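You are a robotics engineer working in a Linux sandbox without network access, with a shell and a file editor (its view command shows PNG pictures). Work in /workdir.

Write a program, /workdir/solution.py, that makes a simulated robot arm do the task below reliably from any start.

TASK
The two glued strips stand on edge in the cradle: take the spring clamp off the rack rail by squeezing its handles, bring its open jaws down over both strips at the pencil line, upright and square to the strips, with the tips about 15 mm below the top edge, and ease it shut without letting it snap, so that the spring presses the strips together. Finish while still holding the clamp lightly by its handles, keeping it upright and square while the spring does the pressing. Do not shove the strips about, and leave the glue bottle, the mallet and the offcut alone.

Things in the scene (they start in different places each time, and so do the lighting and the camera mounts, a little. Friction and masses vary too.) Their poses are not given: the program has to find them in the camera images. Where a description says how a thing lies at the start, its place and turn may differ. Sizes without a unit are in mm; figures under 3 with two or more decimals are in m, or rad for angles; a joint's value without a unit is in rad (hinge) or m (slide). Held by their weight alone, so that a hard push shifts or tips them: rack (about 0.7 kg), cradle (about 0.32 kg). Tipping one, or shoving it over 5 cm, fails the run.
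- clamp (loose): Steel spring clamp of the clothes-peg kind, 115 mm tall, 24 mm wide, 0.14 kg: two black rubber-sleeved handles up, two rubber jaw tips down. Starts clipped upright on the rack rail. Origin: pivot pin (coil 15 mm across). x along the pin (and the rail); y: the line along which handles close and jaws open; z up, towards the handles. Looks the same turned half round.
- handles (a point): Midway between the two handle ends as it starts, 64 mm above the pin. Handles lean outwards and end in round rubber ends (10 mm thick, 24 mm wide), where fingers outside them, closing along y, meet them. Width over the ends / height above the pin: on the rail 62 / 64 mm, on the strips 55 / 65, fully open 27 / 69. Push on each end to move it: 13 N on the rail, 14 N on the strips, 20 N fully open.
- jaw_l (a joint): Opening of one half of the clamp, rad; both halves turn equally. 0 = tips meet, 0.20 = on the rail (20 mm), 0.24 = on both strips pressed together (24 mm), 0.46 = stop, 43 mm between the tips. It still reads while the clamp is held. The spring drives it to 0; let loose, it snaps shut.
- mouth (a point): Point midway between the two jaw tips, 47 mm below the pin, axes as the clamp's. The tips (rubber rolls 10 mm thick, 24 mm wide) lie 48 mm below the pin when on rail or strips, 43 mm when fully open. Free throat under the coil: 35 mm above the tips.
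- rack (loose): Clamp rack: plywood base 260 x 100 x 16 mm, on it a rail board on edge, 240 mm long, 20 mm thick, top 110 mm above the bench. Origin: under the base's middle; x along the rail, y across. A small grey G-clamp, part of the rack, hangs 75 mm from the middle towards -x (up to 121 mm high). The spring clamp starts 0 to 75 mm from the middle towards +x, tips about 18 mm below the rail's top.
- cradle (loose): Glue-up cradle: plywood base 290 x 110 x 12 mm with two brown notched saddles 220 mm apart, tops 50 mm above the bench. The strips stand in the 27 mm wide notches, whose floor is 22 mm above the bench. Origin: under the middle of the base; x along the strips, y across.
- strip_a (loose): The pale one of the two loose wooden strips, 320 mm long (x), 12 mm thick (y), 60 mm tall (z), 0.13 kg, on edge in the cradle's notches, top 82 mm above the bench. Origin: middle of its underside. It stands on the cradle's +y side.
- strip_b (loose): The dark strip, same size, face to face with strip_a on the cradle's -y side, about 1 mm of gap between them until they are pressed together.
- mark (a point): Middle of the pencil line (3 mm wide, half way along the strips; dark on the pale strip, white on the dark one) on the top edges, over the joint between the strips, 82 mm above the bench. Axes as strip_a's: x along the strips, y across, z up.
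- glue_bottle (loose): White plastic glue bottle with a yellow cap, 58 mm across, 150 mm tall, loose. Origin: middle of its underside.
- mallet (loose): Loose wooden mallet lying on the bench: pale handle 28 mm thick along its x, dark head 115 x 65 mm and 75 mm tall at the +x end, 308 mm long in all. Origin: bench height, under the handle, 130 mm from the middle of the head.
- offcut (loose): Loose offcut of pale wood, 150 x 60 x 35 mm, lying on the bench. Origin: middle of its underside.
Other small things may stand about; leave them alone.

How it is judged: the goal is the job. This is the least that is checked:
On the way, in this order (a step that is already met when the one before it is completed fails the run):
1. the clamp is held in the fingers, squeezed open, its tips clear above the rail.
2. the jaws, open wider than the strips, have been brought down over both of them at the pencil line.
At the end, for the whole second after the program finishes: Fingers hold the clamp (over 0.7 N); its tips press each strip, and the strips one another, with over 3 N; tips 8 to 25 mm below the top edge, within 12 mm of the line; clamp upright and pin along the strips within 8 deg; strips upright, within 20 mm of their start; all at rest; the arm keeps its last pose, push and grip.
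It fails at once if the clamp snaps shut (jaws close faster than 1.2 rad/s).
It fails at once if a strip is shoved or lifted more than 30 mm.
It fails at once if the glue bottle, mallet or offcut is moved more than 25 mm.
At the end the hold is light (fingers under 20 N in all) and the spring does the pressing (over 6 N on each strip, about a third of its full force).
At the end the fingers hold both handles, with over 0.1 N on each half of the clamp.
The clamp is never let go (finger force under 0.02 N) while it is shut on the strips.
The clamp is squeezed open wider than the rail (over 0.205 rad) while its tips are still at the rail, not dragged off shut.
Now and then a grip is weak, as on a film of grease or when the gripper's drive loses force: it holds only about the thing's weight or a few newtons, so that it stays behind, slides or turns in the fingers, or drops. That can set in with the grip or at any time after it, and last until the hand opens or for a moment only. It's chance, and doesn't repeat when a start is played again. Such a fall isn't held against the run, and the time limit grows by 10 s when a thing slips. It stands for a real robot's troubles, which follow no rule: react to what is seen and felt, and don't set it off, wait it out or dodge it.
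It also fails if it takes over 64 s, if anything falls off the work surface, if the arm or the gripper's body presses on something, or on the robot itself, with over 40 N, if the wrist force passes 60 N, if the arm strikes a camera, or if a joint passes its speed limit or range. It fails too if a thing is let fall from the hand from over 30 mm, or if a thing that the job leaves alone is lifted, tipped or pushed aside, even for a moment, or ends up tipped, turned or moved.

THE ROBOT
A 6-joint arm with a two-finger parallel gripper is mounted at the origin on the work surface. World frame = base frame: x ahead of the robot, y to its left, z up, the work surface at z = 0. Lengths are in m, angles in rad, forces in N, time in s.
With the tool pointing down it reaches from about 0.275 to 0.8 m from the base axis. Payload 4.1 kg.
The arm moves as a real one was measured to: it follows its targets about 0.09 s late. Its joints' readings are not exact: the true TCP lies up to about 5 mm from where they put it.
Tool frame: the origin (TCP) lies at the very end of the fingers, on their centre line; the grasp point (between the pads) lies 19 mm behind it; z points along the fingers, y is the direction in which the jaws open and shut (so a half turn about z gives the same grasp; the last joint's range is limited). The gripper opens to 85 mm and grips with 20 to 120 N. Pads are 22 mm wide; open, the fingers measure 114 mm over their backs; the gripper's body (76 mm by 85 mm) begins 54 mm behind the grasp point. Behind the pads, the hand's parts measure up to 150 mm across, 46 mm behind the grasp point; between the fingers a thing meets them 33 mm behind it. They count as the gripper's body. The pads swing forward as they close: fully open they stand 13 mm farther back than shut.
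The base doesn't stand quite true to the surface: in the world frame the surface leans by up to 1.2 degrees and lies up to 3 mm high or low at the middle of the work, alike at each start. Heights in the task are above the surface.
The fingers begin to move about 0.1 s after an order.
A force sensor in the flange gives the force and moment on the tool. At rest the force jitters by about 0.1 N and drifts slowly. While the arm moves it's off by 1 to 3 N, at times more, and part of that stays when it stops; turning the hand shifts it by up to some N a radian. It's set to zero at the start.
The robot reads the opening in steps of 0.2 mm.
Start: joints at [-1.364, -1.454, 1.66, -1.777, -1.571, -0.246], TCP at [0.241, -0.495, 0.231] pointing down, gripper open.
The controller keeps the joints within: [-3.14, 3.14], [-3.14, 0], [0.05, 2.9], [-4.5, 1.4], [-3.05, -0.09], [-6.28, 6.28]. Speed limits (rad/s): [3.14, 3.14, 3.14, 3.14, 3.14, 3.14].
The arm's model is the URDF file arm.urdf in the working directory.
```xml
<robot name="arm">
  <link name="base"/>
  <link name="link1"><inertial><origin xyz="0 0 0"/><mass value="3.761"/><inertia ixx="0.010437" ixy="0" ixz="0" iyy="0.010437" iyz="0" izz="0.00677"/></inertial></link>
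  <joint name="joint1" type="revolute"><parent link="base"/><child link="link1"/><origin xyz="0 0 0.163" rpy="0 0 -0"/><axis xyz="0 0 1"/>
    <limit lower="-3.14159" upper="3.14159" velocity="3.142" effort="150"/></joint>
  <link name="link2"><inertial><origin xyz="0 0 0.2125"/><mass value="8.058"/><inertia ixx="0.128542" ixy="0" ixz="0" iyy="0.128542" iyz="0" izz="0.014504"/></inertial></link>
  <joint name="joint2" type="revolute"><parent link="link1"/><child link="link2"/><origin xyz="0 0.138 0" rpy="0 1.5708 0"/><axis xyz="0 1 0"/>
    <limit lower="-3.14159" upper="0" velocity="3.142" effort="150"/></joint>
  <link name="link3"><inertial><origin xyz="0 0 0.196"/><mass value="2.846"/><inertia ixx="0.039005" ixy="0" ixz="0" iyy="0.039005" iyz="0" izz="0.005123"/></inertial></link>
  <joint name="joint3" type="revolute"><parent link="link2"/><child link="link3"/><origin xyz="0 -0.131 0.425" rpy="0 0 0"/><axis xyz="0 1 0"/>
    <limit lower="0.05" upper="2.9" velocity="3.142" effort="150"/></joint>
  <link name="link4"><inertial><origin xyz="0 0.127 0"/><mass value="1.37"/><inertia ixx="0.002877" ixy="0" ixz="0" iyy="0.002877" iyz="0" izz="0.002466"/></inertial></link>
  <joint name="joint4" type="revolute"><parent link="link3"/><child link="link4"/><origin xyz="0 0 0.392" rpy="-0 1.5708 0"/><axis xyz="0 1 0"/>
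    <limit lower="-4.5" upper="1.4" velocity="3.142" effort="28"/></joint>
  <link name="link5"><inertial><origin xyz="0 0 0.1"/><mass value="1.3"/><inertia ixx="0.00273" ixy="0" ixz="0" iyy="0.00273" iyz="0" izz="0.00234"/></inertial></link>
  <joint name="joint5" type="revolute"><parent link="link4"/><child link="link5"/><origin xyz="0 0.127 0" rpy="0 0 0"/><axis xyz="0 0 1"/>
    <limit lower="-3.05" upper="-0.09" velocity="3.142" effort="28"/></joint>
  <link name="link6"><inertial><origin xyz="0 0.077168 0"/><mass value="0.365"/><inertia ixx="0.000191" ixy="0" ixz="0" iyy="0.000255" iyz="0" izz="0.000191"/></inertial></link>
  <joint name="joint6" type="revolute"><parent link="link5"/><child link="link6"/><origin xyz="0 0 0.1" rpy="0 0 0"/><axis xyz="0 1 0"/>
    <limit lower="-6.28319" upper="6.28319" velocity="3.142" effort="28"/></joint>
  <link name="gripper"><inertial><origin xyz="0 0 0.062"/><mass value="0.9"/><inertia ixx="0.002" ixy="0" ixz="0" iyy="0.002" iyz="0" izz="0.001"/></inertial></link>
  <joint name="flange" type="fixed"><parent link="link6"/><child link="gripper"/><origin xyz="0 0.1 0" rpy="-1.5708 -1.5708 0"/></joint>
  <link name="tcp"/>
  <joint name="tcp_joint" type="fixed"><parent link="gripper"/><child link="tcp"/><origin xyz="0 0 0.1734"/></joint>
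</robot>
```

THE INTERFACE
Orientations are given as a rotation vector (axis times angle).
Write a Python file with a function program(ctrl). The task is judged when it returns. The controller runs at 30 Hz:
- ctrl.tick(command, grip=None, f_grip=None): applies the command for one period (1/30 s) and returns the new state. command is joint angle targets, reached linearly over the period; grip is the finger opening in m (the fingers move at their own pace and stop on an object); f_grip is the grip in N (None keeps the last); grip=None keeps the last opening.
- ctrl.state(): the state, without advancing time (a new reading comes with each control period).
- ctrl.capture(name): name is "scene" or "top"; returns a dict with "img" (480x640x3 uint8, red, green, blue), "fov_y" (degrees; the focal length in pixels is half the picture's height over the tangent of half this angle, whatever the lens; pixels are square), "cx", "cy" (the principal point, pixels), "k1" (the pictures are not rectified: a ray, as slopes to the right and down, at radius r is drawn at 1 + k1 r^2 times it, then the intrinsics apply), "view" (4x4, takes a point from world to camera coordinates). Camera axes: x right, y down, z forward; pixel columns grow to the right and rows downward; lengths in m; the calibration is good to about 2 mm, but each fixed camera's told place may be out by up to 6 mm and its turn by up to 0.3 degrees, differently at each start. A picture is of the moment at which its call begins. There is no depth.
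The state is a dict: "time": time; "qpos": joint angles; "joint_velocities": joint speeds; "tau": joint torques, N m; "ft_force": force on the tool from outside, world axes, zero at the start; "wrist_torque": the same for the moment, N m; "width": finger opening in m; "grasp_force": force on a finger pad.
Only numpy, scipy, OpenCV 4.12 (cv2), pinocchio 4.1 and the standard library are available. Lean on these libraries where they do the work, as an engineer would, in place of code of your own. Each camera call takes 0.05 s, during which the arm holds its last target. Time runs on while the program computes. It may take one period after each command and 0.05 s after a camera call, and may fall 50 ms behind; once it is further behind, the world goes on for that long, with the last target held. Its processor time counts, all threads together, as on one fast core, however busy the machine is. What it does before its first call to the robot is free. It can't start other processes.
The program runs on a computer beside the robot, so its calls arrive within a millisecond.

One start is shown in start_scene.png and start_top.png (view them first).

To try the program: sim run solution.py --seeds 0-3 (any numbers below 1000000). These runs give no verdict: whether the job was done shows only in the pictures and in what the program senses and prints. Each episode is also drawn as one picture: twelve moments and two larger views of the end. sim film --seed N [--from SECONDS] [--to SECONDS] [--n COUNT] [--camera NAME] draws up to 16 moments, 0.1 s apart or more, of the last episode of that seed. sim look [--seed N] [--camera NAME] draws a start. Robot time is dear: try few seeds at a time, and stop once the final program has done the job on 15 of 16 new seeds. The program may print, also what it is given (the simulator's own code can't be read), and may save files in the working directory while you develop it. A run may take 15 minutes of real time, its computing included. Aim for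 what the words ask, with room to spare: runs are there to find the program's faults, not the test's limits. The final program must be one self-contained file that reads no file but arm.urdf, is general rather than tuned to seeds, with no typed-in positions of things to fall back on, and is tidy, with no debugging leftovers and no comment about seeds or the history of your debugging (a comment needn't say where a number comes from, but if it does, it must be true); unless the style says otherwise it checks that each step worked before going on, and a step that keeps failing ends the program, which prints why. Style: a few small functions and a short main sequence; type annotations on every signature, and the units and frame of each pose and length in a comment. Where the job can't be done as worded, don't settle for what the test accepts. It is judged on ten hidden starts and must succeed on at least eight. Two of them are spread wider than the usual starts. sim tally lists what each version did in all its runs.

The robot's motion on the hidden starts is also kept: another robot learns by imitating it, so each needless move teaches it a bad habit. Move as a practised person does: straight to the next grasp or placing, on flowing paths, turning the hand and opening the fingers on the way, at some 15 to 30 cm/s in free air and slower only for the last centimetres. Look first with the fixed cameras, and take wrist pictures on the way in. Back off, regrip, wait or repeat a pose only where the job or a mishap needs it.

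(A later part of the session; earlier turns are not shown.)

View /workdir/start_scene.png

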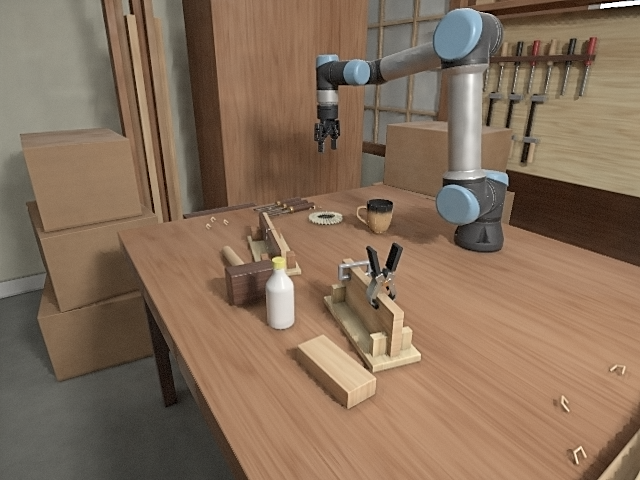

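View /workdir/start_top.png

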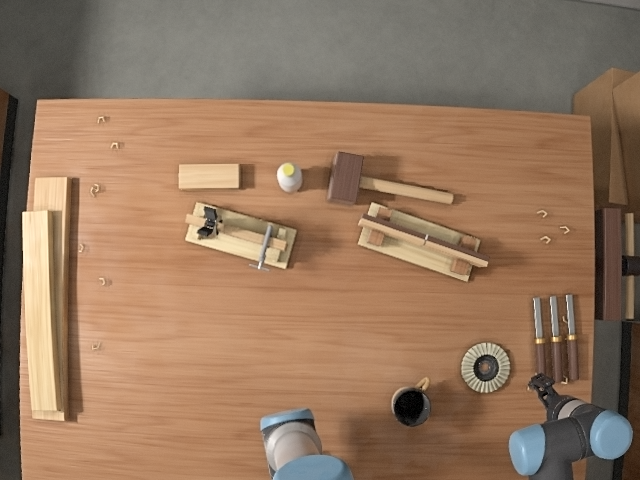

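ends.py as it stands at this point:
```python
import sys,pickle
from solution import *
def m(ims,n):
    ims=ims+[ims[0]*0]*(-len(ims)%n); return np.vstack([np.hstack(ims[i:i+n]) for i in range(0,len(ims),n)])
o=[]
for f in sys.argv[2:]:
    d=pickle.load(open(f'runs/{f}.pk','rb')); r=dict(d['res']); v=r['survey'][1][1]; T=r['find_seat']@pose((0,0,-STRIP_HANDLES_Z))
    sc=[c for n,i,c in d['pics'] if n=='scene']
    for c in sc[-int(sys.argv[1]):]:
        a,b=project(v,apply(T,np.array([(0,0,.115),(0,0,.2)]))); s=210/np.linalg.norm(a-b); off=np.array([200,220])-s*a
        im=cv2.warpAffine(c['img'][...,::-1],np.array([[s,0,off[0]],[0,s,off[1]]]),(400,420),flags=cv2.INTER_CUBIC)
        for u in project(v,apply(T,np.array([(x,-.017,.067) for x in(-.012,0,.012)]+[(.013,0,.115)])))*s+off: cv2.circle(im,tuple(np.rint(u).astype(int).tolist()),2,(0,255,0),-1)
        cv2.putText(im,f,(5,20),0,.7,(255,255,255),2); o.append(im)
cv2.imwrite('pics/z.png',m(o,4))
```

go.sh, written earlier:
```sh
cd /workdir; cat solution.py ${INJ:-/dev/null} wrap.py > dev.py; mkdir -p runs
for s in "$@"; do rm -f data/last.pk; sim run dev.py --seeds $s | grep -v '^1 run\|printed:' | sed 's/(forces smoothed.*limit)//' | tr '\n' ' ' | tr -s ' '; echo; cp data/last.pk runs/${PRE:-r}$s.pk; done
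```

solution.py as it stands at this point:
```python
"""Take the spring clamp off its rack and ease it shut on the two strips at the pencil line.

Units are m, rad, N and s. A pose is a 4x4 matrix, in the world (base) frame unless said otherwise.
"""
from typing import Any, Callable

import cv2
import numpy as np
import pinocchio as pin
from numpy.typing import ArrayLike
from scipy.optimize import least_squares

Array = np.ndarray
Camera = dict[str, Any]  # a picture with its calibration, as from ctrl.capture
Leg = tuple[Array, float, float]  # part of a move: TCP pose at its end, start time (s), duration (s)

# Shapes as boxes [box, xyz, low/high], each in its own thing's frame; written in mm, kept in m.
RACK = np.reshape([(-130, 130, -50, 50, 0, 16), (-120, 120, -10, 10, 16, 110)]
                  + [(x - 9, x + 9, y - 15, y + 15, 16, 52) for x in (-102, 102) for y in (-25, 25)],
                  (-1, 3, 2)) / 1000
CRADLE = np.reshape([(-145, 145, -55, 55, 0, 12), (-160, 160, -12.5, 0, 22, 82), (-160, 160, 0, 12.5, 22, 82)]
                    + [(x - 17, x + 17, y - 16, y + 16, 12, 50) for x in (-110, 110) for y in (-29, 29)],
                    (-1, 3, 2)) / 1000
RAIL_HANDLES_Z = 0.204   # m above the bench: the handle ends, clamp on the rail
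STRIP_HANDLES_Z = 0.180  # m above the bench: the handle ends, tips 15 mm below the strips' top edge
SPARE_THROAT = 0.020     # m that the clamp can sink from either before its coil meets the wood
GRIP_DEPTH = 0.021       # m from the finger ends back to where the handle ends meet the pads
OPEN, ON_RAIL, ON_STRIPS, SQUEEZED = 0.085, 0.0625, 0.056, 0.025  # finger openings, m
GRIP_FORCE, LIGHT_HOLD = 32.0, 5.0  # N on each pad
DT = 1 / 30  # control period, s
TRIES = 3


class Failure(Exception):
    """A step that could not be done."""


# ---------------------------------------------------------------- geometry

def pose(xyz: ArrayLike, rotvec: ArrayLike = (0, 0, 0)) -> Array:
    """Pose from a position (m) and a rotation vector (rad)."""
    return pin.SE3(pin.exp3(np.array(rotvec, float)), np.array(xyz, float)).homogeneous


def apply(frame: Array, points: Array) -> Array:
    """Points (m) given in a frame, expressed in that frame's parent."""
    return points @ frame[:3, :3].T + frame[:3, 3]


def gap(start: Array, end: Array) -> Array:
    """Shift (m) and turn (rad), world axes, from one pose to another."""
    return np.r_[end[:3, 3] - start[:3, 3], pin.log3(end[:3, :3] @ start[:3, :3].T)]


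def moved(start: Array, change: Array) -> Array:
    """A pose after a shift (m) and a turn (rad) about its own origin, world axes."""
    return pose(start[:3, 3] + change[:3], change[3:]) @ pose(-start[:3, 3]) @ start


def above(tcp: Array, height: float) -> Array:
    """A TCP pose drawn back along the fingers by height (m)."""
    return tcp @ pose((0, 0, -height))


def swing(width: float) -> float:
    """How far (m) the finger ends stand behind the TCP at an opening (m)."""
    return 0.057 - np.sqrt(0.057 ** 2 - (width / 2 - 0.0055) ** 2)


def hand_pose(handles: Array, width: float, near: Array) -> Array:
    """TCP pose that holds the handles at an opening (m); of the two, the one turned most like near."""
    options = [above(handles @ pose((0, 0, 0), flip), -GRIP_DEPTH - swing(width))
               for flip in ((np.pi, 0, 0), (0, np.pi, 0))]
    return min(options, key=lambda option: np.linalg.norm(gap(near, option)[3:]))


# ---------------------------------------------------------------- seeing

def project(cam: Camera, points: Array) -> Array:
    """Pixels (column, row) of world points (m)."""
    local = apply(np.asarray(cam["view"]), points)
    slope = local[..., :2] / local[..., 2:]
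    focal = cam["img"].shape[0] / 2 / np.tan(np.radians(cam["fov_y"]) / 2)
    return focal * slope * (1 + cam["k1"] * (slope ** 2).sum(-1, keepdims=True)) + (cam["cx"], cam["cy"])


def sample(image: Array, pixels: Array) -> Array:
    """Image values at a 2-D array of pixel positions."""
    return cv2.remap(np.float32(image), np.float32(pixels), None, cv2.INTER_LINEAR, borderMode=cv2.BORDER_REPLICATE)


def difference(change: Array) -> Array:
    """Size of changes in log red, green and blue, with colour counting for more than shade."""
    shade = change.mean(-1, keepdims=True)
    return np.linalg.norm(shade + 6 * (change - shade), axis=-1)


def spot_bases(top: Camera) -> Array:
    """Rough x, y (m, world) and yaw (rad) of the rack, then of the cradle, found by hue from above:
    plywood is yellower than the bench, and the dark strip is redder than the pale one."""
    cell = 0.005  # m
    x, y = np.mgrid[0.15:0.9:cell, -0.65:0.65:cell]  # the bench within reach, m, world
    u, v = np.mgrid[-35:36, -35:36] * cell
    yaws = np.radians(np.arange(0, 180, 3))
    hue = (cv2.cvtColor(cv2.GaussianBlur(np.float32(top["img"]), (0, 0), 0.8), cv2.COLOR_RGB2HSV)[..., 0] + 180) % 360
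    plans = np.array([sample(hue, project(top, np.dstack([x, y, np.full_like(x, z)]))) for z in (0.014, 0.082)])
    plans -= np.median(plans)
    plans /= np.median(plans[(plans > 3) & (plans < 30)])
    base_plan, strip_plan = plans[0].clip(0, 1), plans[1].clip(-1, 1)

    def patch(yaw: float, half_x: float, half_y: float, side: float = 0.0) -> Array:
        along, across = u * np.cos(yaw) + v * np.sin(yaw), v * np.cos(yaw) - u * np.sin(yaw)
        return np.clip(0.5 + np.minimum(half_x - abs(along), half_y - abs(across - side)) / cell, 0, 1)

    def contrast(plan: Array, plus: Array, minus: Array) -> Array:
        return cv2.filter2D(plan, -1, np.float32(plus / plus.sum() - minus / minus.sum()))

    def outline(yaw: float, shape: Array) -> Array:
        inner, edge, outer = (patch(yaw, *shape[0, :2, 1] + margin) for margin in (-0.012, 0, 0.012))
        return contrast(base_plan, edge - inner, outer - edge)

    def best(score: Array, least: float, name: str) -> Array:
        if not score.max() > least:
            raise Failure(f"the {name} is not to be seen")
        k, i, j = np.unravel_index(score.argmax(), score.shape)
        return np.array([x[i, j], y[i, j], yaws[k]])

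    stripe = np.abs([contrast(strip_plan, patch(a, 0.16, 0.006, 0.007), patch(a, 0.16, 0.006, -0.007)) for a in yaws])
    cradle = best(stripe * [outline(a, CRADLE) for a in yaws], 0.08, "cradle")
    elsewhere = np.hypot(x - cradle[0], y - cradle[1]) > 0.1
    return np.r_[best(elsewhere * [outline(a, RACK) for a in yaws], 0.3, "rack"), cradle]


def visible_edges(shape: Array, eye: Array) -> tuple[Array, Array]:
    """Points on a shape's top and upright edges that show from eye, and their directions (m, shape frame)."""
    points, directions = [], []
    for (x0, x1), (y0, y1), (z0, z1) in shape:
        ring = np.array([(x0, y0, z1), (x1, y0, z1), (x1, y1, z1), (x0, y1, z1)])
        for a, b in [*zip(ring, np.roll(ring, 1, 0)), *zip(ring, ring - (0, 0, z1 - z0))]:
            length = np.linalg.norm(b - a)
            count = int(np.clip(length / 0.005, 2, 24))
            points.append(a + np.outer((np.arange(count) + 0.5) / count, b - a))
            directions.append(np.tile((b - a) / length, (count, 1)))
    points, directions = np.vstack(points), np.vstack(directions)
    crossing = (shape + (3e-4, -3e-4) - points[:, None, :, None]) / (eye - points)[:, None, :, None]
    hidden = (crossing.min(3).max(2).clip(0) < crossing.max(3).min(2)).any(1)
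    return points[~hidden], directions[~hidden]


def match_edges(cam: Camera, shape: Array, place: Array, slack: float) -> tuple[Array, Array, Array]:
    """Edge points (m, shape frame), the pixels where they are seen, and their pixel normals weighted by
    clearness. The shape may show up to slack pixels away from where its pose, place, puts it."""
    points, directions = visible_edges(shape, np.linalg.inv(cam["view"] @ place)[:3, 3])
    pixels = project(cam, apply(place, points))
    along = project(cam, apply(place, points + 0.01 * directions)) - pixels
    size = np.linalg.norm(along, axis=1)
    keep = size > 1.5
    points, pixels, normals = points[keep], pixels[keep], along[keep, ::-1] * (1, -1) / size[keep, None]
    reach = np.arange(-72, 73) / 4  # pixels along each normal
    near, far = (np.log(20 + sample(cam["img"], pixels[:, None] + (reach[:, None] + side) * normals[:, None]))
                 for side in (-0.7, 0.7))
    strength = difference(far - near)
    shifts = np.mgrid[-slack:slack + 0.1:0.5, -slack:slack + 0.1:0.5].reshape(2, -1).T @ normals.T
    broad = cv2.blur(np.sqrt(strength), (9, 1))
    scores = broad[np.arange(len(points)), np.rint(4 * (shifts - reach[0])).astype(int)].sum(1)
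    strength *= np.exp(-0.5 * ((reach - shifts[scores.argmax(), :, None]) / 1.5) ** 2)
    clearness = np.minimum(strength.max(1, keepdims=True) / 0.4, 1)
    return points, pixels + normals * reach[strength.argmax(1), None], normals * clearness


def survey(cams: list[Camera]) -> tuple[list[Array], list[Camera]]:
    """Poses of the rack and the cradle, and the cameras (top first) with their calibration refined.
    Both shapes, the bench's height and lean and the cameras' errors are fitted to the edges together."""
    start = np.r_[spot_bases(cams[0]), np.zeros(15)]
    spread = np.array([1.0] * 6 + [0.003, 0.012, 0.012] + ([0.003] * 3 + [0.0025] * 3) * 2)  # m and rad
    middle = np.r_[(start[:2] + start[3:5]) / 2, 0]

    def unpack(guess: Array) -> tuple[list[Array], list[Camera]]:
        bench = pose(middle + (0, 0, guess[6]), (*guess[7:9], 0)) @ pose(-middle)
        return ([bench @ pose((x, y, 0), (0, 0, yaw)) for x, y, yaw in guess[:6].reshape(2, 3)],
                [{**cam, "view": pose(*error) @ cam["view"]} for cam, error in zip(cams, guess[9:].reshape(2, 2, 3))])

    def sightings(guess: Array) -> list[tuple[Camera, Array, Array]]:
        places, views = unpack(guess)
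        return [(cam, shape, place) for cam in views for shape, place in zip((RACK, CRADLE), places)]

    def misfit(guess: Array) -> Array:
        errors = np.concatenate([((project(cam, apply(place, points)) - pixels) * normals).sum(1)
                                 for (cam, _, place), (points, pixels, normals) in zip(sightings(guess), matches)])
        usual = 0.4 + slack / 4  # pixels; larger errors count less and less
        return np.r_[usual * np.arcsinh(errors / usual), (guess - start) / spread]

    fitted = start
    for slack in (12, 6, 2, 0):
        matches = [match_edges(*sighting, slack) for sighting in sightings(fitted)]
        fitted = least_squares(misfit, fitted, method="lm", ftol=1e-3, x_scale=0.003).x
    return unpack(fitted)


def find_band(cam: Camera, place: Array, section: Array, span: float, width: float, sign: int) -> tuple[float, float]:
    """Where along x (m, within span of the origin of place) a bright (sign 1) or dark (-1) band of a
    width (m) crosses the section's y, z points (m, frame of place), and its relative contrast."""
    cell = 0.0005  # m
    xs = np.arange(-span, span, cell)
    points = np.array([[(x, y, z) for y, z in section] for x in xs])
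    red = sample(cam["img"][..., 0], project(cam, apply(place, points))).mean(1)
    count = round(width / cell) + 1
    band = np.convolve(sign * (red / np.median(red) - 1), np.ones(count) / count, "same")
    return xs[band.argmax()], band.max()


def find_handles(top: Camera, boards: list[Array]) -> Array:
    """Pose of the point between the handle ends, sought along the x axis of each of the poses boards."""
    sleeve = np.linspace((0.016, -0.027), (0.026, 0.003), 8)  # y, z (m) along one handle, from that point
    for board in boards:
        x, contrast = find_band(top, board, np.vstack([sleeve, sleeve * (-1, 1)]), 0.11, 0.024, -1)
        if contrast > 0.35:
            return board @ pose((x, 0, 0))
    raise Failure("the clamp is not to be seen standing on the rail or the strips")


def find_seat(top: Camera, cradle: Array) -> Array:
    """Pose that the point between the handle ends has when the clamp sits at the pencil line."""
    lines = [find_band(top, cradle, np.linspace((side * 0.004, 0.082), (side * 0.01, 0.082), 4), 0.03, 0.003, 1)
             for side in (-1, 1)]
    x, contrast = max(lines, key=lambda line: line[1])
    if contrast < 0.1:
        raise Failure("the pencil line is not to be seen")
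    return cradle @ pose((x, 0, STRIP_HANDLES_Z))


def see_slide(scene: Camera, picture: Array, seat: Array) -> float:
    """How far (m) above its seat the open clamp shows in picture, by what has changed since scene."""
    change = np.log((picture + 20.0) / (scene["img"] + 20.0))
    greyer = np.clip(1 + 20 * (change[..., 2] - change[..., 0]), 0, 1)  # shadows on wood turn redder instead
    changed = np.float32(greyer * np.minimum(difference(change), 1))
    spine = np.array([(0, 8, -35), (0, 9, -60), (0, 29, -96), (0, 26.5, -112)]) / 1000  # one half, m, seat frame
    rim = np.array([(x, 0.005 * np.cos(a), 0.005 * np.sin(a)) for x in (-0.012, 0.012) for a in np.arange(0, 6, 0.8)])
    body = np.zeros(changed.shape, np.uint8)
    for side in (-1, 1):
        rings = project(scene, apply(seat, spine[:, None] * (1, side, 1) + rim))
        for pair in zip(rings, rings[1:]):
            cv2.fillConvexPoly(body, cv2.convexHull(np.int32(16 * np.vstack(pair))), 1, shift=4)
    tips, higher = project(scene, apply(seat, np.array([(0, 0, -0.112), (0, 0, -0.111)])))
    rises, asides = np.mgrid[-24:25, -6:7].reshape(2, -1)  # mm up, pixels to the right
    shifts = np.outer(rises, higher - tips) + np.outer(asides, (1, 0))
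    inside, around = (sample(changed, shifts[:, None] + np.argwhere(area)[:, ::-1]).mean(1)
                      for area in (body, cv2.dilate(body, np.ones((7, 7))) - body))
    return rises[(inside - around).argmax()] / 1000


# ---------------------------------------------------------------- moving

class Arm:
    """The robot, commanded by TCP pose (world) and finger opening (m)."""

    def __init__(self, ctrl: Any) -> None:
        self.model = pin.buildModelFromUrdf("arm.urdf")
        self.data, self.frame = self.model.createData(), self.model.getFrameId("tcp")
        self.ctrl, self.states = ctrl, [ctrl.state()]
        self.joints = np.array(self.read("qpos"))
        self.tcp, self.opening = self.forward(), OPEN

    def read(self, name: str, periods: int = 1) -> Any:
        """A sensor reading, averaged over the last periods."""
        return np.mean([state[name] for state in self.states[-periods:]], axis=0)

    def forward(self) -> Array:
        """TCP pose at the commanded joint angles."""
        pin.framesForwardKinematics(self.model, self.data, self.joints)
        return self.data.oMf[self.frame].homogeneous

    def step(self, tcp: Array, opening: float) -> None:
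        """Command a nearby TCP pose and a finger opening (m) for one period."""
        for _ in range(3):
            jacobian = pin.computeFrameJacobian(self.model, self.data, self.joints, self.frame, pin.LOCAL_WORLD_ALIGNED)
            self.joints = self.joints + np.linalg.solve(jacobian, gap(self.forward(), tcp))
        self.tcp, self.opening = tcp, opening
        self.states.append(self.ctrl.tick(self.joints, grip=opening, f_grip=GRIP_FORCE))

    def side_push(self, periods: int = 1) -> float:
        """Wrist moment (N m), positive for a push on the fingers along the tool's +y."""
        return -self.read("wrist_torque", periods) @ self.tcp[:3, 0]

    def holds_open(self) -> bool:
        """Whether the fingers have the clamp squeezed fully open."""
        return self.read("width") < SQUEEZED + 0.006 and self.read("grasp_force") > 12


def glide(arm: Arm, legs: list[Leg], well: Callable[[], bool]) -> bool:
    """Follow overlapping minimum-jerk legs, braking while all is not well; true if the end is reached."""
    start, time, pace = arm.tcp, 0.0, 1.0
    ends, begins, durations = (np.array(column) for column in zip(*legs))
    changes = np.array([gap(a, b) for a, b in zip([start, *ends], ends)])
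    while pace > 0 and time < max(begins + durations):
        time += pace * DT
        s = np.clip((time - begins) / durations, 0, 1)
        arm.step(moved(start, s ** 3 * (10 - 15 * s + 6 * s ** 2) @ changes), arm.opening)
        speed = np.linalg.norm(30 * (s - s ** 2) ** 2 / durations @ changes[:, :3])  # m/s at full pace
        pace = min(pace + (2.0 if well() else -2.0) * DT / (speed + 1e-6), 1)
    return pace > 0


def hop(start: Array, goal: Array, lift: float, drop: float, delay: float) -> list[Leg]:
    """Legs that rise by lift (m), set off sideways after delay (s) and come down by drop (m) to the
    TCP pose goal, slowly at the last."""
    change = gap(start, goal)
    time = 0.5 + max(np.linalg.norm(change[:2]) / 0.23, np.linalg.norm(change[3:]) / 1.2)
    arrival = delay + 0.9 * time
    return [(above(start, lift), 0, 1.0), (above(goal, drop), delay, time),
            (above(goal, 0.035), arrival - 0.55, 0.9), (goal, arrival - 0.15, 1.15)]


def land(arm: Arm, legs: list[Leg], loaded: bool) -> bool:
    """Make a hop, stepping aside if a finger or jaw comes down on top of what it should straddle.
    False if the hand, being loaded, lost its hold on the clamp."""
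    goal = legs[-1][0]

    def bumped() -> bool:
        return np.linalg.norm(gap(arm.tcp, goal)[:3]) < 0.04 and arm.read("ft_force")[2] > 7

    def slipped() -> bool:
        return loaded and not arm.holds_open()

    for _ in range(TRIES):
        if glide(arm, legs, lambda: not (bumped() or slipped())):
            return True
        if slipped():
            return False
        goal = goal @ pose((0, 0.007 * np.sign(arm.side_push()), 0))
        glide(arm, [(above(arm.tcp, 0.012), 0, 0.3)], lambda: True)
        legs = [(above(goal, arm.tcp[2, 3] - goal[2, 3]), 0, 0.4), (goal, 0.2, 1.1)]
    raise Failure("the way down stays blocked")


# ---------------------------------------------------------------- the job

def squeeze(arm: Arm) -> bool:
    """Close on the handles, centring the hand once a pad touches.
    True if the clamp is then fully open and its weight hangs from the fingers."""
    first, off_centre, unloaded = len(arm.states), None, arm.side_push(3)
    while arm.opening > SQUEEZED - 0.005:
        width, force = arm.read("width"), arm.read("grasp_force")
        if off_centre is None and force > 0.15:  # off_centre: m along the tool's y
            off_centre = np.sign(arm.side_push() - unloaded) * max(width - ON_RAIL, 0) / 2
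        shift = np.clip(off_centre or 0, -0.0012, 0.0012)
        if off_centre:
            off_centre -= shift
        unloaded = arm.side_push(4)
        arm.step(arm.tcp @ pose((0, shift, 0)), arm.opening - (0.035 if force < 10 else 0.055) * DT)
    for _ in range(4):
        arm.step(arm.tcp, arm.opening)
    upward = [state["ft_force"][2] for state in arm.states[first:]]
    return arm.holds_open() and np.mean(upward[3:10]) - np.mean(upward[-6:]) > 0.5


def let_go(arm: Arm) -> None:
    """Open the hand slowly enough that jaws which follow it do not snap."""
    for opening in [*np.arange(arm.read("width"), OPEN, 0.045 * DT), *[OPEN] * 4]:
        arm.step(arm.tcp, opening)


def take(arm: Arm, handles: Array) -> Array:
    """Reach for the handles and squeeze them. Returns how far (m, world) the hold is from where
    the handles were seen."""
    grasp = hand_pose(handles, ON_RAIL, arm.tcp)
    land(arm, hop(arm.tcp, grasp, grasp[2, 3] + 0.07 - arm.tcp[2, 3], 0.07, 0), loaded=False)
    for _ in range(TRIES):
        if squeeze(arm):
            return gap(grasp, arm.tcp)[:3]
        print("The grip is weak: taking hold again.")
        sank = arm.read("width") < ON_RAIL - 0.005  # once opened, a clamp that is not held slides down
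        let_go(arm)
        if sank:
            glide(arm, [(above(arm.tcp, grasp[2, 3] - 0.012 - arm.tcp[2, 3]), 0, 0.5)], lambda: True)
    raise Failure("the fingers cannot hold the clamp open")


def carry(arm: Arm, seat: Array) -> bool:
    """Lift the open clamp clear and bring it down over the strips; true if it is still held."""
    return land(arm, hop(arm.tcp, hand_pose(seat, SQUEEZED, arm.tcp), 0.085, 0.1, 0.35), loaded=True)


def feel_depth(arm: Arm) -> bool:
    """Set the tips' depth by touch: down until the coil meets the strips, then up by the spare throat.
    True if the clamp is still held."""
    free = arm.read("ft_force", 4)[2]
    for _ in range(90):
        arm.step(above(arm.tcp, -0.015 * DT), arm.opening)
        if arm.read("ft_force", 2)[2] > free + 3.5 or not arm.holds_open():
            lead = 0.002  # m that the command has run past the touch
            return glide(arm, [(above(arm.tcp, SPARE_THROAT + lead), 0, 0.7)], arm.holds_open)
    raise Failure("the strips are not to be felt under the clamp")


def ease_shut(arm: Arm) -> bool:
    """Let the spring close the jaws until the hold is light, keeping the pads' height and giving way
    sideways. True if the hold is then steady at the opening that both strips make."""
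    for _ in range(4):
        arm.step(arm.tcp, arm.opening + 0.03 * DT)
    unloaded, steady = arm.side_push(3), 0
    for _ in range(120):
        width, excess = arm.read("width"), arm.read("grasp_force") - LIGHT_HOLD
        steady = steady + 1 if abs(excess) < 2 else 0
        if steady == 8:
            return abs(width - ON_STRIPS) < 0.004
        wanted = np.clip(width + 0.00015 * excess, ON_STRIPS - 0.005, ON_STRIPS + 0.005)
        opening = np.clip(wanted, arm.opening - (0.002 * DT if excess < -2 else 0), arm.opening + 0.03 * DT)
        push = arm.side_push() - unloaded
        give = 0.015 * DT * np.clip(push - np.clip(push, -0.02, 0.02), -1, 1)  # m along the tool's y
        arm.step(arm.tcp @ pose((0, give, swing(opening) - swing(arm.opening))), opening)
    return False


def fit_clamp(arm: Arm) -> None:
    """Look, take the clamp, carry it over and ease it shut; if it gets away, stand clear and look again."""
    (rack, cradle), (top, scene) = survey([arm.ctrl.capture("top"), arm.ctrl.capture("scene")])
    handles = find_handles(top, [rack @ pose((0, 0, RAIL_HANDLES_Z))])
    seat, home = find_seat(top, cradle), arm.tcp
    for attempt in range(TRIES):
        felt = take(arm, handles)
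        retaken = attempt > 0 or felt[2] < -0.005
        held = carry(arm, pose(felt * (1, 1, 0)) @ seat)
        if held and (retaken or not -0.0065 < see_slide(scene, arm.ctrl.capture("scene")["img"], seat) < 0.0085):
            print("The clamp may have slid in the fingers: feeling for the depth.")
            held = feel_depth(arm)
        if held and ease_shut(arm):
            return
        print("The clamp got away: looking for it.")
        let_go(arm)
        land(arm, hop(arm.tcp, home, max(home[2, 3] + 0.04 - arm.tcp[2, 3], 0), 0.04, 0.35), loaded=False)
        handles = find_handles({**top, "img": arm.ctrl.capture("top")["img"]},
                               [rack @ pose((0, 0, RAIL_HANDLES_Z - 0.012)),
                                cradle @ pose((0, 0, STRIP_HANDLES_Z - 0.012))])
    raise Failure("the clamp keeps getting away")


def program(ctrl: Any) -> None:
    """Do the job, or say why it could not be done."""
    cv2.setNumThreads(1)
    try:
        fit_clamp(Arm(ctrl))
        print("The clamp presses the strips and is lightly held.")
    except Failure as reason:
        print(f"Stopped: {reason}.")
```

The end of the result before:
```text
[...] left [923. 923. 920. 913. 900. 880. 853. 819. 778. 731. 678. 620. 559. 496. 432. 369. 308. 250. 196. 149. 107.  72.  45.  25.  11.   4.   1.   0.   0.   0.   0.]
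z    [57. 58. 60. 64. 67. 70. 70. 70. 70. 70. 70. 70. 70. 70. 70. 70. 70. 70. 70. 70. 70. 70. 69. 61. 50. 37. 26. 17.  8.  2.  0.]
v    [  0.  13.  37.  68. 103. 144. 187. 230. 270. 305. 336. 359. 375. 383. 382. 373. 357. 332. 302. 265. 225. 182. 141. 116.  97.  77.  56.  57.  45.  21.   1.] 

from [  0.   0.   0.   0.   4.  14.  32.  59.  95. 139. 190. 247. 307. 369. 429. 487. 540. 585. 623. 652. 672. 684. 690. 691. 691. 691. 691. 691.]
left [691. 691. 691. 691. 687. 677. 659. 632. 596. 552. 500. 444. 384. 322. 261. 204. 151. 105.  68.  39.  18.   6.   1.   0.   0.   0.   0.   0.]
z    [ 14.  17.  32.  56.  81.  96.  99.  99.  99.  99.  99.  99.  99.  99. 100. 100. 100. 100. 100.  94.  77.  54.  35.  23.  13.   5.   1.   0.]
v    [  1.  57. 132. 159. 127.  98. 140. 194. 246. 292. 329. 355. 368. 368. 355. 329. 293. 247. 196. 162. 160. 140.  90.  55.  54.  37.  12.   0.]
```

```bash
cd /workdir; python3 - <<'E'
s=open('solution.py').read()
a=s.index("def hop("); b=s.index("def land(")
s=s[:a]+'''def hop(start: Array, goal: Array, height: float, delay: float) -> list[Leg]:
    """Legs between two TCP poses that rise to height (m) over the goal, set off sideways after
    delay (s) and come down, slowly at the last."""
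    change = gap(start, goal)
    time = 0.5 + max(np.linalg.norm(change[:2]) / 0.21, np.linalg.norm(change[3:]) / 1.2)
    arrival = delay + 0.9 * time
    return [(above(start, max(change[2] + height, 0)), 0, 1.0), (above(goal, height), delay, time),
            (above(goal, 0.035), arrival - 0.55, 0.9), (goal, arrival - 0.15, 1.15)]


'''+s[b:]
s=s.replace("hop(arm.tcp, grasp, grasp[2, 3] + 0.07 - arm.tcp[2, 3], 0.07, 0)","hop(arm.tcp, grasp, 0.07, 0)")
s=s.replace("arm.tcp), 0.085, 0.1, 0.35)","arm.tcp), 0.105, 0.35)")
s=s.replace("force > 0.15:  #","0.15 < force < 4:  #")
a=s.index("def fit_clamp("); b=s.index("def program(")
s=s[:a]+'''def look_again(arm: Arm, top: Camera, rack: Array, cradle: Array) -> Array:
    """Move out of the top camera's view and return the pose of the handles of a clamp that got away."""
    glide(arm, hop(arm.tcp, arm.home, 0.03, 0.45)[:2], lambda: True)
    sunk = 0.012  # m, about half of what it can have slid down
    return find_handles({**top, "img": arm.ctrl.capture("top")["img"]},
                        [rack @ pose((0, 0, RAIL_HANDLES_Z - sunk)), cradle @ pose((0, 0, STRIP_HANDLES_Z - sunk))])


def fit_clamp(arm: Arm) -> None:
    """Look, take the clamp, carry it over and ease it shut, taking hold again if the grip gives way."""
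    (rack, cradle), (top, scene) = survey([arm.ctrl.capture("top"), arm.ctrl.capture("scene")])
    handles, seat = find_handles(top, [rack @ pose((0, 0, RAIL_HANDLES_Z))]), find_seat(top, cradle)
    felt = take(arm, handles)
    for attempt in range(TRIES):
        if attempt:
            print("The grip gave way: taking hold again.")
            let_go(arm)
            if arm.read("grasp_force") > 1:  # a shut clamp's handles are wider than the open hand
                squeeze(arm)
            else:
                felt = take(arm, look_again(arm, top, rack, cradle))
        retaken = attempt > 0 or felt[2] < -0.005
        held = carry(arm, pose(felt * (1, 1, 0)) @ seat)
        if held and (retaken or not -0.0065 < see_slide(scene, arm.ctrl.capture("scene")["img"], seat) < 0.0085):
            print("The clamp may have slid in the fingers: feeling for the depth.")
            held = feel_depth(arm)
        if held and ease_shut(arm):
            return
    raise Failure("the grip keeps giving way")


'''+s[b:]
s=s.replace("        self.tcp, self.opening = self.forward(), OPEN\n","        self.home = self.forward()\n        self.tcp, self.opening = self.home, OPEN\n")
open('solution.py','w').write(s)
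E
cat > inj_stall.py <<'E'

_st=Arm.step; W={'weak':True,'was':False}
def _step(s,T,w):
    if W['weak'] and w<.0622: W['was']=True
    if W['was'] and w>.08: W['weak']=False
    _st(s,T,max(w,.0622) if W['weak'] else w); s.opening=w
Arm.step=_step
_fs=find_seat
def find_seat(t,c): return _fs(t,c)
_ca=carry
def carry(a,s): return _ca(a,s@pose((0,.013,0)))
E
cat > inj_grease.py <<'E'

_sq=squeeze; N=[0]
def squeeze(a):
    N[0]+=1; return _sq(a) and N[0]>1
_fh=find_handles
def find_handles(t,b): return _fh(t,b)@pose((0,-.016,0))
E
cat > inj_slide.py <<'E'

_fh=find_handles
def find_handles(t,b): return _fh(t,b)@pose((0,0,.011))
E
cat > inj_left.py <<'E'

_ca=carry; N=[0]
def carry(a,s):
    N[0]+=1
    if N[0]==1: glide(a,[(above(a.tcp,-.008),0,.5)],lambda:True); return False
    return _ca(a,s)
E
cat > inj_air.py <<'E'

_st=Arm.step; W={'n':0,'w':None,'done':False}
def _step(s,T,w):
    W['n']+=s.holds_open()
    if W['n']==45 and W['w'] is None and not W['done']: W['w']=.024
    if W['w'] is not None:
        W['w']=min(W['w']+.003,.085)
        if w>.084: W['w']=None; W['done']=True
    _st(s,T,W['w'] or w); s.opening=w
Arm.step=_step
E
INJ=inj_stall.py PRE=a bash go.sh 3; INJ=inj_grease.py PRE=b bash go.sh 7; INJ=inj_slide.py PRE=c bash go.sh 13; INJ=inj_left.py PRE=d bash go.sh 14; INJ=inj_air.py PRE=e bash go.sh 9; python3 ends.py 1 a3 b7 c13 d14 e9
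```

View /workdir/pics/z.png

```text
seed 3: ran (15.44 s, 0.59 s of it while the program computed) peaks : {'wrist_N': 4.42, 'joint_speed': 0.29} The grip is weak: taking hold again. The clamp presses the strips and is lightly held. t 14.0 w 56.0 g 4.9 felt 2.5 give -6.6 dF [-0.4 0.4 1.3] [-0.02 -0. 0.01] carry g 33.15..33.32 [np.float64(0.007)] seed 3 drawn, picture: /workdir/pics/film_33_3.png 
seed 7: ran (22.0 s, 0.57 s of it while the program computed) peaks : {'wrist_N': 23.35, 'joint_speed': 0.33} The grip is weak: taking hold again. The clamp may have slid in the fingers: feeling for the depth. The clamp presses the strips and is lightly held. t 20.6 w 56.0 g 4.8 felt 9.0 give -4.6 dF [-0.1 0.2 0.5] [-0.02 -0. -0. ] carry g 32.52..33.78 [] seed 7 drawn, picture: /workdir/pics/film_34_7.png 
seed 13: ran (14.09 s, 0.54 s of it while the program computed) peaks : {'wrist_N': 11.55, 'joint_speed': 0.35} The clamp may have slid in the fingers: feeling for the depth. The clamp presses the strips and is lightly held. t 12.7 w 56.2 g 4.6 felt 0.8 give 0.4 dF [0.3 0.3 0.6] [ 0.03 -0.03 -0.01] carry g 32.57..32.57 [np.float64(-0.012)] seed 13 drawn, picture: /workdir/pics/film_35_13.png 
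seed 14: ran (23.57 s, 0.52 s of it while the program computed) peaks : {'wrist_N': 10.85, 'joint_speed': 0.23} The grip gave way: taking hold again. The clamp may have slid in the fingers: feeling for the depth. The clamp presses the strips and is lightly held. t 22.2 w 56.4 g 4.6 felt 0.8 give -0.2 dF [ 0.1 -0.6 0.4] [ 0.02 -0. 0.01] carry g 32.63..32.76 [] seed 14 drawn, picture: /workdir/pics/film_36_14.png 
seed 9: ran (18.17 s, 0.57 s of it while the program computed) peaks : {'wrist_N': 13.08, 'joint_speed': 0.26} The grip gave way: taking hold again. The clamp may have slid in the fingers: feeling for the depth. The clamp presses the strips and is lightly held. t 16.8 w 56.4 g 4.6 felt 9.3 give 0.0 dF [0.6 0.6 1.4] [ 0.01 -0. 0.01] carry g 15.73..32.72 [] seed 9 drawn, picture: /workdir/pics/film_37_9.png
```

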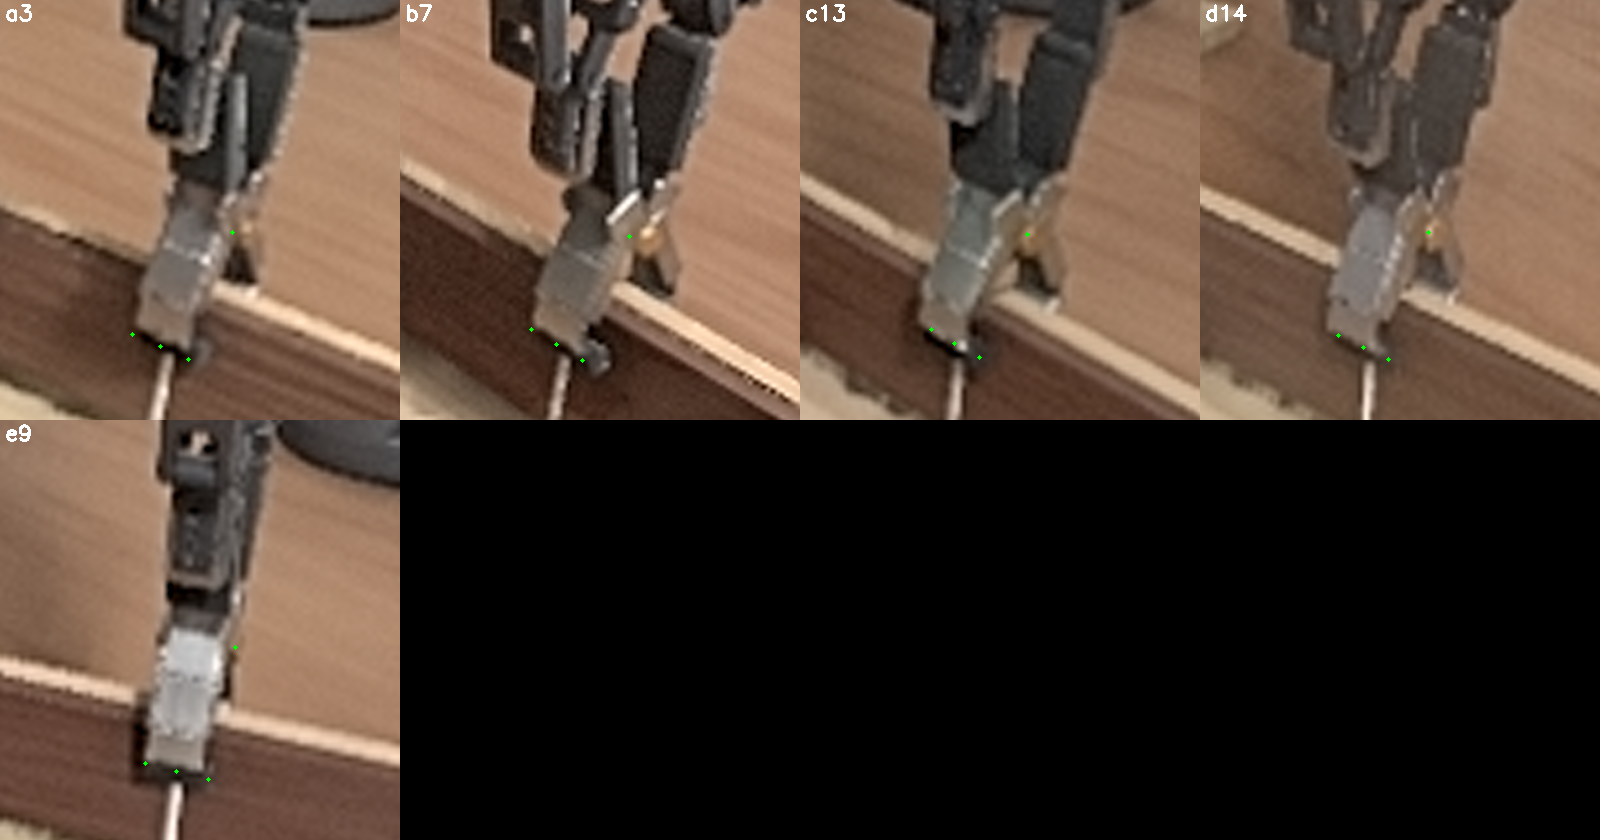

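```bash
cd /workdir; python3 - <<'E'
s=open('solution.py').read()
a=s.index("def carry("); b=s.index("def feel_depth(")
s=s[:a]+'''def carry(arm: Arm, place: Array) -> bool:
    """Lift the open clamp clear and lower it over the strips, to the TCP pose place; true if it is still held."""
    return land(arm, hop(arm.tcp, place, 0.105, 0.35), loaded=True)


'''+s[b:]
s=s.replace('''        if steady == 8:
            return abs(width - ON_STRIPS) < 0.004
''','''        if steady == 8:
            break
''').replace('''swing(arm.opening))), opening)
    return False
''','''swing(arm.opening))), opening)
    return abs(arm.read("width") - ON_STRIPS) < 0.004 and 1 < arm.read("grasp_force") < 8
''').replace("True if the hold is then steady at the opening that both strips make.","True if the hold is then light, at the opening that both strips make.")
a=s.index("    felt = take(arm, handles)\n"); b=s.index("def program(")
s=s[:a]+'''    felt, on_strips = take(arm, handles), False
    for attempt in range(TRIES):
        if attempt:
            print("The grip gave way: taking hold again.")
            if not regrip(arm, on_strips):
                felt = take(arm, look_again(arm, top, rack, cradle))
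        retaken = attempt > 0 or felt[2] < -0.005
        place = hand_pose(pose(felt * (1, 1, 0)) @ seat, SQUEEZED, arm.tcp)
        held = carry(arm, place)
        if held and (retaken or not -0.0065 < see_slide(scene, arm.ctrl.capture("scene")["img"], seat) < 0.0085):
            print("The clamp may have slid in the fingers: feeling for the depth.")
            held = feel_depth(arm)
        miss = 0 if held else np.linalg.norm(gap(arm.tcp, place)[:3])  # m
        on_strips = miss < 0.025 and arm.read("grasp_force") > 0.5 and ease_shut(arm)
        if on_strips and miss < 0.004:
            return
    raise Failure("the grip keeps giving way")


'''+s[b:]
s=s.replace('''def look_again(''','''def regrip(arm: Arm, on_strips: bool) -> bool:
    """Open the hand, unless the clamp is shut on the strips, and squeeze anew; false if the clamp is gone.
    In mid-air it stays in the open hand, since its handles spread wider than the fingers."""
    if not on_strips:
        let_go(arm)
    still_there = arm.read("grasp_force") > 1
    if still_there:
        squeeze(arm)
    return still_there


def look_again(''')
open('solution.py','w').write(s)
E
cat > inj_late.py <<'E'

_st=Arm.step; W={'goal':None,'w':None,'done':False}; _ca=carry
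def carry(a,p): W['goal']=p; return _ca(a,p)
def _step(s,T,w):
    if W['goal'] is not None and W['w'] is None and not W['done'] and np.linalg.norm(gap(T,W['goal'])[:3])<.018: W['w']=.024
    if W['w'] is not None:
        W['w']=min(W['w']+.003,.0565)
        if w>.055: W['w']=None; W['done']=True
    _st(s,T,W['w'] or w); s.opening=w
Arm.step=_step
E
INJ=inj_late.py PRE=f bash go.sh 12; python3 -c "
import pickle
L=pickle.load(open('runs/f12.pk','rb'))['log']; i=[l['tag'] for l in L].index('carry'); print('least pad force after pick',min(l['grasp_force'] for l in L[i:]))"
sed -n '1,35p;/-- moving/,$p' solution.py; awk 'length>120' solution.py; wc -l solution.py
```

```text
seed 12: ran (12.62 s, 0.56 s of it while the program computed) peaks : {'wrist_N': 5.67, 'joint_speed': 0.37} The grip gave way: taking hold again. The grip gave way: taking hold again. Stopped: the grip keeps giving way. t 11.2 w 56.5 g 3.8 felt 8.6 give 0.3 dF [ 0.8 0.9 -6.1] [-0.37 -0. 0.03] carry g 3.47..32.91 [] seed 12 drawn, picture: /workdir/pics/film_38_12.png 
least pad force after pick 3.11191588640213
"""Take the spring clamp off its rack and ease it shut on the two strips at the pencil line.

Units are m, rad, N and s. A pose is a 4x4 matrix, in the world (base) frame unless said otherwise.
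"""
from typing import Any, Callable

import cv2
import numpy as np
import pinocchio as pin
from numpy.typing import ArrayLike
from scipy.optimize import least_squares

Array = np.ndarray
Camera = dict[str, Any]  # a picture with its calibration, as from ctrl.capture
Leg = tuple[Array, float, float]  # part of a move: TCP pose at its end, start time (s), duration (s)

# Shapes as boxes [box, xyz, low/high], each in its own thing's frame; written in mm, kept in m.
RACK = np.reshape([(-130, 130, -50, 50, 0, 16), (-120, 120, -10, 10, 16, 110)]
                  + [(x - 9, x + 9, y - 15, y + 15, 16, 52) for x in (-102, 102) for y in (-25, 25)],
                  (-1, 3, 2)) / 1000
CRADLE = np.reshape([(-145, 145, -55, 55, 0, 12), (-160, 160, -12.5, 0, 22, 82), (-160, 160, 0, 12.5, 22, 82)]
                    + [(x - 17, x + 17, y - 16, y + 16, 12, 50) for x in (-110, 110) for y in (-29, 29)],
                    (-1, 3, 2)) / 1000
RAIL_HANDLES_Z = 0.204   # m above the bench: the handle ends, clamp on the rail
STRIP_HANDLES_Z = 0.180  # m above the bench: the handle ends, tips 15 mm below the strips' top edge
SPARE_THROAT = 0.020     # m that the clamp can sink from either before its coil meets the wood
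GRIP_DEPTH = 0.021       # m from the finger ends back to where the handle ends meet the pads
OPEN, ON_RAIL, ON_STRIPS, SQUEEZED = 0.085, 0.0625, 0.056, 0.025  # finger openings, m
GRIP_FORCE, LIGHT_HOLD = 32.0, 5.0  # N on each pad
DT = 1 / 30  # control period, s
TRIES = 3


class Failure(Exception):
    """A step that could not be done."""
# ---------------------------------------------------------------- moving

class Arm:
    """The robot, commanded by TCP pose (world) and finger opening (m)."""

    def __init__(self, ctrl: Any) -> None:
        self.model = pin.buildModelFromUrdf("arm.urdf")
        self.data, self.frame = self.model.createData(), self.model.getFrameId("tcp")
        self.ctrl, self.states = ctrl, [ctrl.state()]
        self.joints = np.array(self.read("qpos"))
        self.home = self.forward()
        self.tcp, self.opening = self.home, OPEN

    def read(self, name: str, periods: int = 1) -> Any:
        """A sensor reading, averaged over the last periods."""
        return np.mean([state[name] for state in self.states[-periods:]], axis=0)

    def forward(self) -> Array:
        """TCP pose at the commanded joint angles."""
        pin.framesForwardKinematics(self.model, self.data, self.joints)
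        return self.data.oMf[self.frame].homogeneous

    def step(self, tcp: Array, opening: float) -> None:
        """Command a nearby TCP pose and a finger opening (m) for one period."""
        for _ in range(3):
            jacobian = pin.computeFrameJacobian(self.model, self.data, self.joints, self.frame, pin.LOCAL_WORLD_ALIGNED)
            self.joints = self.joints + np.linalg.solve(jacobian, gap(self.forward(), tcp))
        self.tcp, self.opening = tcp, opening
        self.states.append(self.ctrl.tick(self.joints, grip=opening, f_grip=GRIP_FORCE))

    def side_push(self, periods: int = 1) -> float:
        """Wrist moment (N m), positive for a push on the fingers along the tool's +y."""
        return -self.read("wrist_torque", periods) @ self.tcp[:3, 0]

    def holds_open(self) -> bool:
        """Whether the fingers have the clamp squeezed fully open."""
        return self.read("width") < SQUEEZED + 0.006 and self.read("grasp_force") > 12


def glide(arm: Arm, legs: list[Leg], well: Callable[[], bool]) -> bool:
    """Follow overlapping minimum-jerk legs, braking while all is not well; true if the end is reached."""
    start, time, pace = arm.tcp, 0.0, 1.0
    ends, begins, durations = (np.array(column) for column in zip(*legs))
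    changes = np.array([gap(a, b) for a, b in zip([start, *ends], ends)])
    while pace > 0 and time < max(begins + durations):
        time += pace * DT
        s = np.clip((time - begins) / durations, 0, 1)
        arm.step(moved(start, s ** 3 * (10 - 15 * s + 6 * s ** 2) @ changes), arm.opening)
        speed = np.linalg.norm(30 * (s - s ** 2) ** 2 / durations @ changes[:, :3])  # m/s at full pace
        pace = min(pace + (2.0 if well() else -2.0) * DT / (speed + 1e-6), 1)
    return pace > 0


def hop(start: Array, goal: Array, height: float, delay: float) -> list[Leg]:
    """Legs between two TCP poses that rise to height (m) over the goal, set off sideways after
    delay (s) and come down, slowly at the last."""
    change = gap(start, goal)
    time = 0.5 + max(np.linalg.norm(change[:2]) / 0.21, np.linalg.norm(change[3:]) / 1.2)
    arrival = delay + 0.9 * time
    return [(above(start, max(change[2] + height, 0)), 0, 1.0), (above(goal, height), delay, time),
            (above(goal, 0.035), arrival - 0.55, 0.9), (goal, arrival - 0.15, 1.15)]


def land(arm: Arm, legs: list[Leg], loaded: bool) -> bool:
    """Make a hop, stepping aside if a finger or jaw comes down on top of what it should straddle.
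    False if the hand, being loaded, lost its hold on the clamp."""
    goal = legs[-1][0]

    def bumped() -> bool:
        return np.linalg.norm(gap(arm.tcp, goal)[:3]) < 0.04 and arm.read("ft_force")[2] > 7

    def slipped() -> bool:
        return loaded and not arm.holds_open()

    for _ in range(TRIES):
        if glide(arm, legs, lambda: not (bumped() or slipped())):
            return True
        if slipped():
            return False
        goal = goal @ pose((0, 0.007 * np.sign(arm.side_push()), 0))
        glide(arm, [(above(arm.tcp, 0.012), 0, 0.3)], lambda: True)
        legs = [(above(goal, arm.tcp[2, 3] - goal[2, 3]), 0, 0.4), (goal, 0.2, 1.1)]
    raise Failure("the way down stays blocked")


# ---------------------------------------------------------------- the job

def squeeze(arm: Arm) -> bool:
    """Close on the handles, centring the hand once a pad touches.
    True if the clamp is then fully open and its weight hangs from the fingers."""
    first, off_centre, unloaded = len(arm.states), None, arm.side_push(3)
    while arm.opening > SQUEEZED - 0.005:
        width, force = arm.read("width"), arm.read("grasp_force")
        if off_centre is None and 0.15 < force < 4:  # off_centre: m along the tool's y
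            off_centre = np.sign(arm.side_push() - unloaded) * max(width - ON_RAIL, 0) / 2
        shift = np.clip(off_centre or 0, -0.0012, 0.0012)
        if off_centre:
            off_centre -= shift
        unloaded = arm.side_push(4)
        arm.step(arm.tcp @ pose((0, shift, 0)), arm.opening - (0.035 if force < 10 else 0.055) * DT)
    for _ in range(4):
        arm.step(arm.tcp, arm.opening)
    upward = [state["ft_force"][2] for state in arm.states[first:]]
    return arm.holds_open() and np.mean(upward[3:10]) - np.mean(upward[-6:]) > 0.5


def let_go(arm: Arm) -> None:
    """Open the hand slowly enough that jaws which follow it do not snap."""
    for opening in [*np.arange(arm.read("width"), OPEN, 0.045 * DT), *[OPEN] * 4]:
        arm.step(arm.tcp, opening)


def take(arm: Arm, handles: Array) -> Array:
    """Reach for the handles and squeeze them. Returns how far (m, world) the hold is from where
    the handles were seen."""
    grasp = hand_pose(handles, ON_RAIL, arm.tcp)
    land(arm, hop(arm.tcp, grasp, 0.07, 0), loaded=False)
    for _ in range(TRIES):
        if squeeze(arm):
            return gap(grasp, arm.tcp)[:3]
        print("The grip is weak: taking hold again.")
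        sank = arm.read("width") < ON_RAIL - 0.005  # once opened, a clamp that is not held slides down
        let_go(arm)
        if sank:
            glide(arm, [(above(arm.tcp, grasp[2, 3] - 0.012 - arm.tcp[2, 3]), 0, 0.5)], lambda: True)
    raise Failure("the fingers cannot hold the clamp open")


def carry(arm: Arm, place: Array) -> bool:
    """Lift the open clamp clear and lower it over the strips, to the TCP pose place; true if it is still held."""
    return land(arm, hop(arm.tcp, place, 0.105, 0.35), loaded=True)


def feel_depth(arm: Arm) -> bool:
    """Set the tips' depth by touch: down until the coil meets the strips, then up by the spare throat.
    True if the clamp is still held."""
    free = arm.read("ft_force", 4)[2]
    for _ in range(90):
        arm.step(above(arm.tcp, -0.015 * DT), arm.opening)
        if arm.read("ft_force", 2)[2] > free + 3.5 or not arm.holds_open():
            lead = 0.002  # m that the command has run past the touch
            return glide(arm, [(above(arm.tcp, SPARE_THROAT + lead), 0, 0.7)], arm.holds_open)
    raise Failure("the strips are not to be felt under the clamp")


def ease_shut(arm: Arm) -> bool:
    """Let the spring close the jaws until the hold is light, keeping the pads' height and giving way
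    sideways. True if the hold is then light, at the opening that both strips make."""
    for _ in range(4):
        arm.step(arm.tcp, arm.opening + 0.03 * DT)
    unloaded, steady = arm.side_push(3), 0
    for _ in range(120):
        width, excess = arm.read("width"), arm.read("grasp_force") - LIGHT_HOLD
        steady = steady + 1 if abs(excess) < 2 else 0
        if steady == 8:
            break
        wanted = np.clip(width + 0.00015 * excess, ON_STRIPS - 0.005, ON_STRIPS + 0.005)
        opening = np.clip(wanted, arm.opening - (0.002 * DT if excess < -2 else 0), arm.opening + 0.03 * DT)
        push = arm.side_push() - unloaded
        give = 0.015 * DT * np.clip(push - np.clip(push, -0.02, 0.02), -1, 1)  # m along the tool's y
        arm.step(arm.tcp @ pose((0, give, swing(opening) - swing(arm.opening))), opening)
    return abs(arm.read("width") - ON_STRIPS) < 0.004 and 1 < arm.read("grasp_force") < 8


def regrip(arm: Arm, on_strips: bool) -> bool:
    """Open the hand, unless the clamp is shut on the strips, and squeeze anew; false if the clamp is gone.
    In mid-air it stays in the open hand, since its handles spread wider than the fingers."""
    if not on_strips:
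        let_go(arm)
    still_there = arm.read("grasp_force") > 1
    if still_there:
        squeeze(arm)
    return still_there


def look_again(arm: Arm, top: Camera, rack: Array, cradle: Array) -> Array:
    """Move out of the top camera's view and return the pose of the handles of a clamp that got away."""
    glide(arm, hop(arm.tcp, arm.home, 0.03, 0.45)[:2], lambda: True)
    sunk = 0.012  # m, about half of what it can have slid down
    return find_handles({**top, "img": arm.ctrl.capture("top")["img"]},
                        [rack @ pose((0, 0, RAIL_HANDLES_Z - sunk)), cradle @ pose((0, 0, STRIP_HANDLES_Z - sunk))])


def fit_clamp(arm: Arm) -> None:
    """Look, take the clamp, carry it over and ease it shut, taking hold again if the grip gives way."""
    (rack, cradle), (top, scene) = survey([arm.ctrl.capture("top"), arm.ctrl.capture("scene")])
    handles, seat = find_handles(top, [rack @ pose((0, 0, RAIL_HANDLES_Z))]), find_seat(top, cradle)
    felt, on_strips = take(arm, handles), False
    for attempt in range(TRIES):
        if attempt:
            print("The grip gave way: taking hold again.")
            if not regrip(arm, on_strips):
                felt = take(arm, look_again(arm, top, rack, cradle))
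        retaken = attempt > 0 or felt[2] < -0.005
        place = hand_pose(pose(felt * (1, 1, 0)) @ seat, SQUEEZED, arm.tcp)
        held = carry(arm, place)
        if held and (retaken or not -0.0065 < see_slide(scene, arm.ctrl.capture("scene")["img"], seat) < 0.0085):
            print("The clamp may have slid in the fingers: feeling for the depth.")
            held = feel_depth(arm)
        miss = 0 if held else np.linalg.norm(gap(arm.tcp, place)[:3])  # m
        on_strips = miss < 0.025 and arm.read("grasp_force") > 0.5 and ease_shut(arm)
        if on_strips and miss < 0.004:
            return
    raise Failure("the grip keeps giving way")


def program(ctrl: Any) -> None:
    """Do the job, or say why it could not be done."""
    cv2.setNumThreads(1)
    try:
        fit_clamp(Arm(ctrl))
        print("The clamp presses the strips and is lightly held.")
    except Failure as reason:
        print(f"Stopped: {reason}.")
465 solution.py
```

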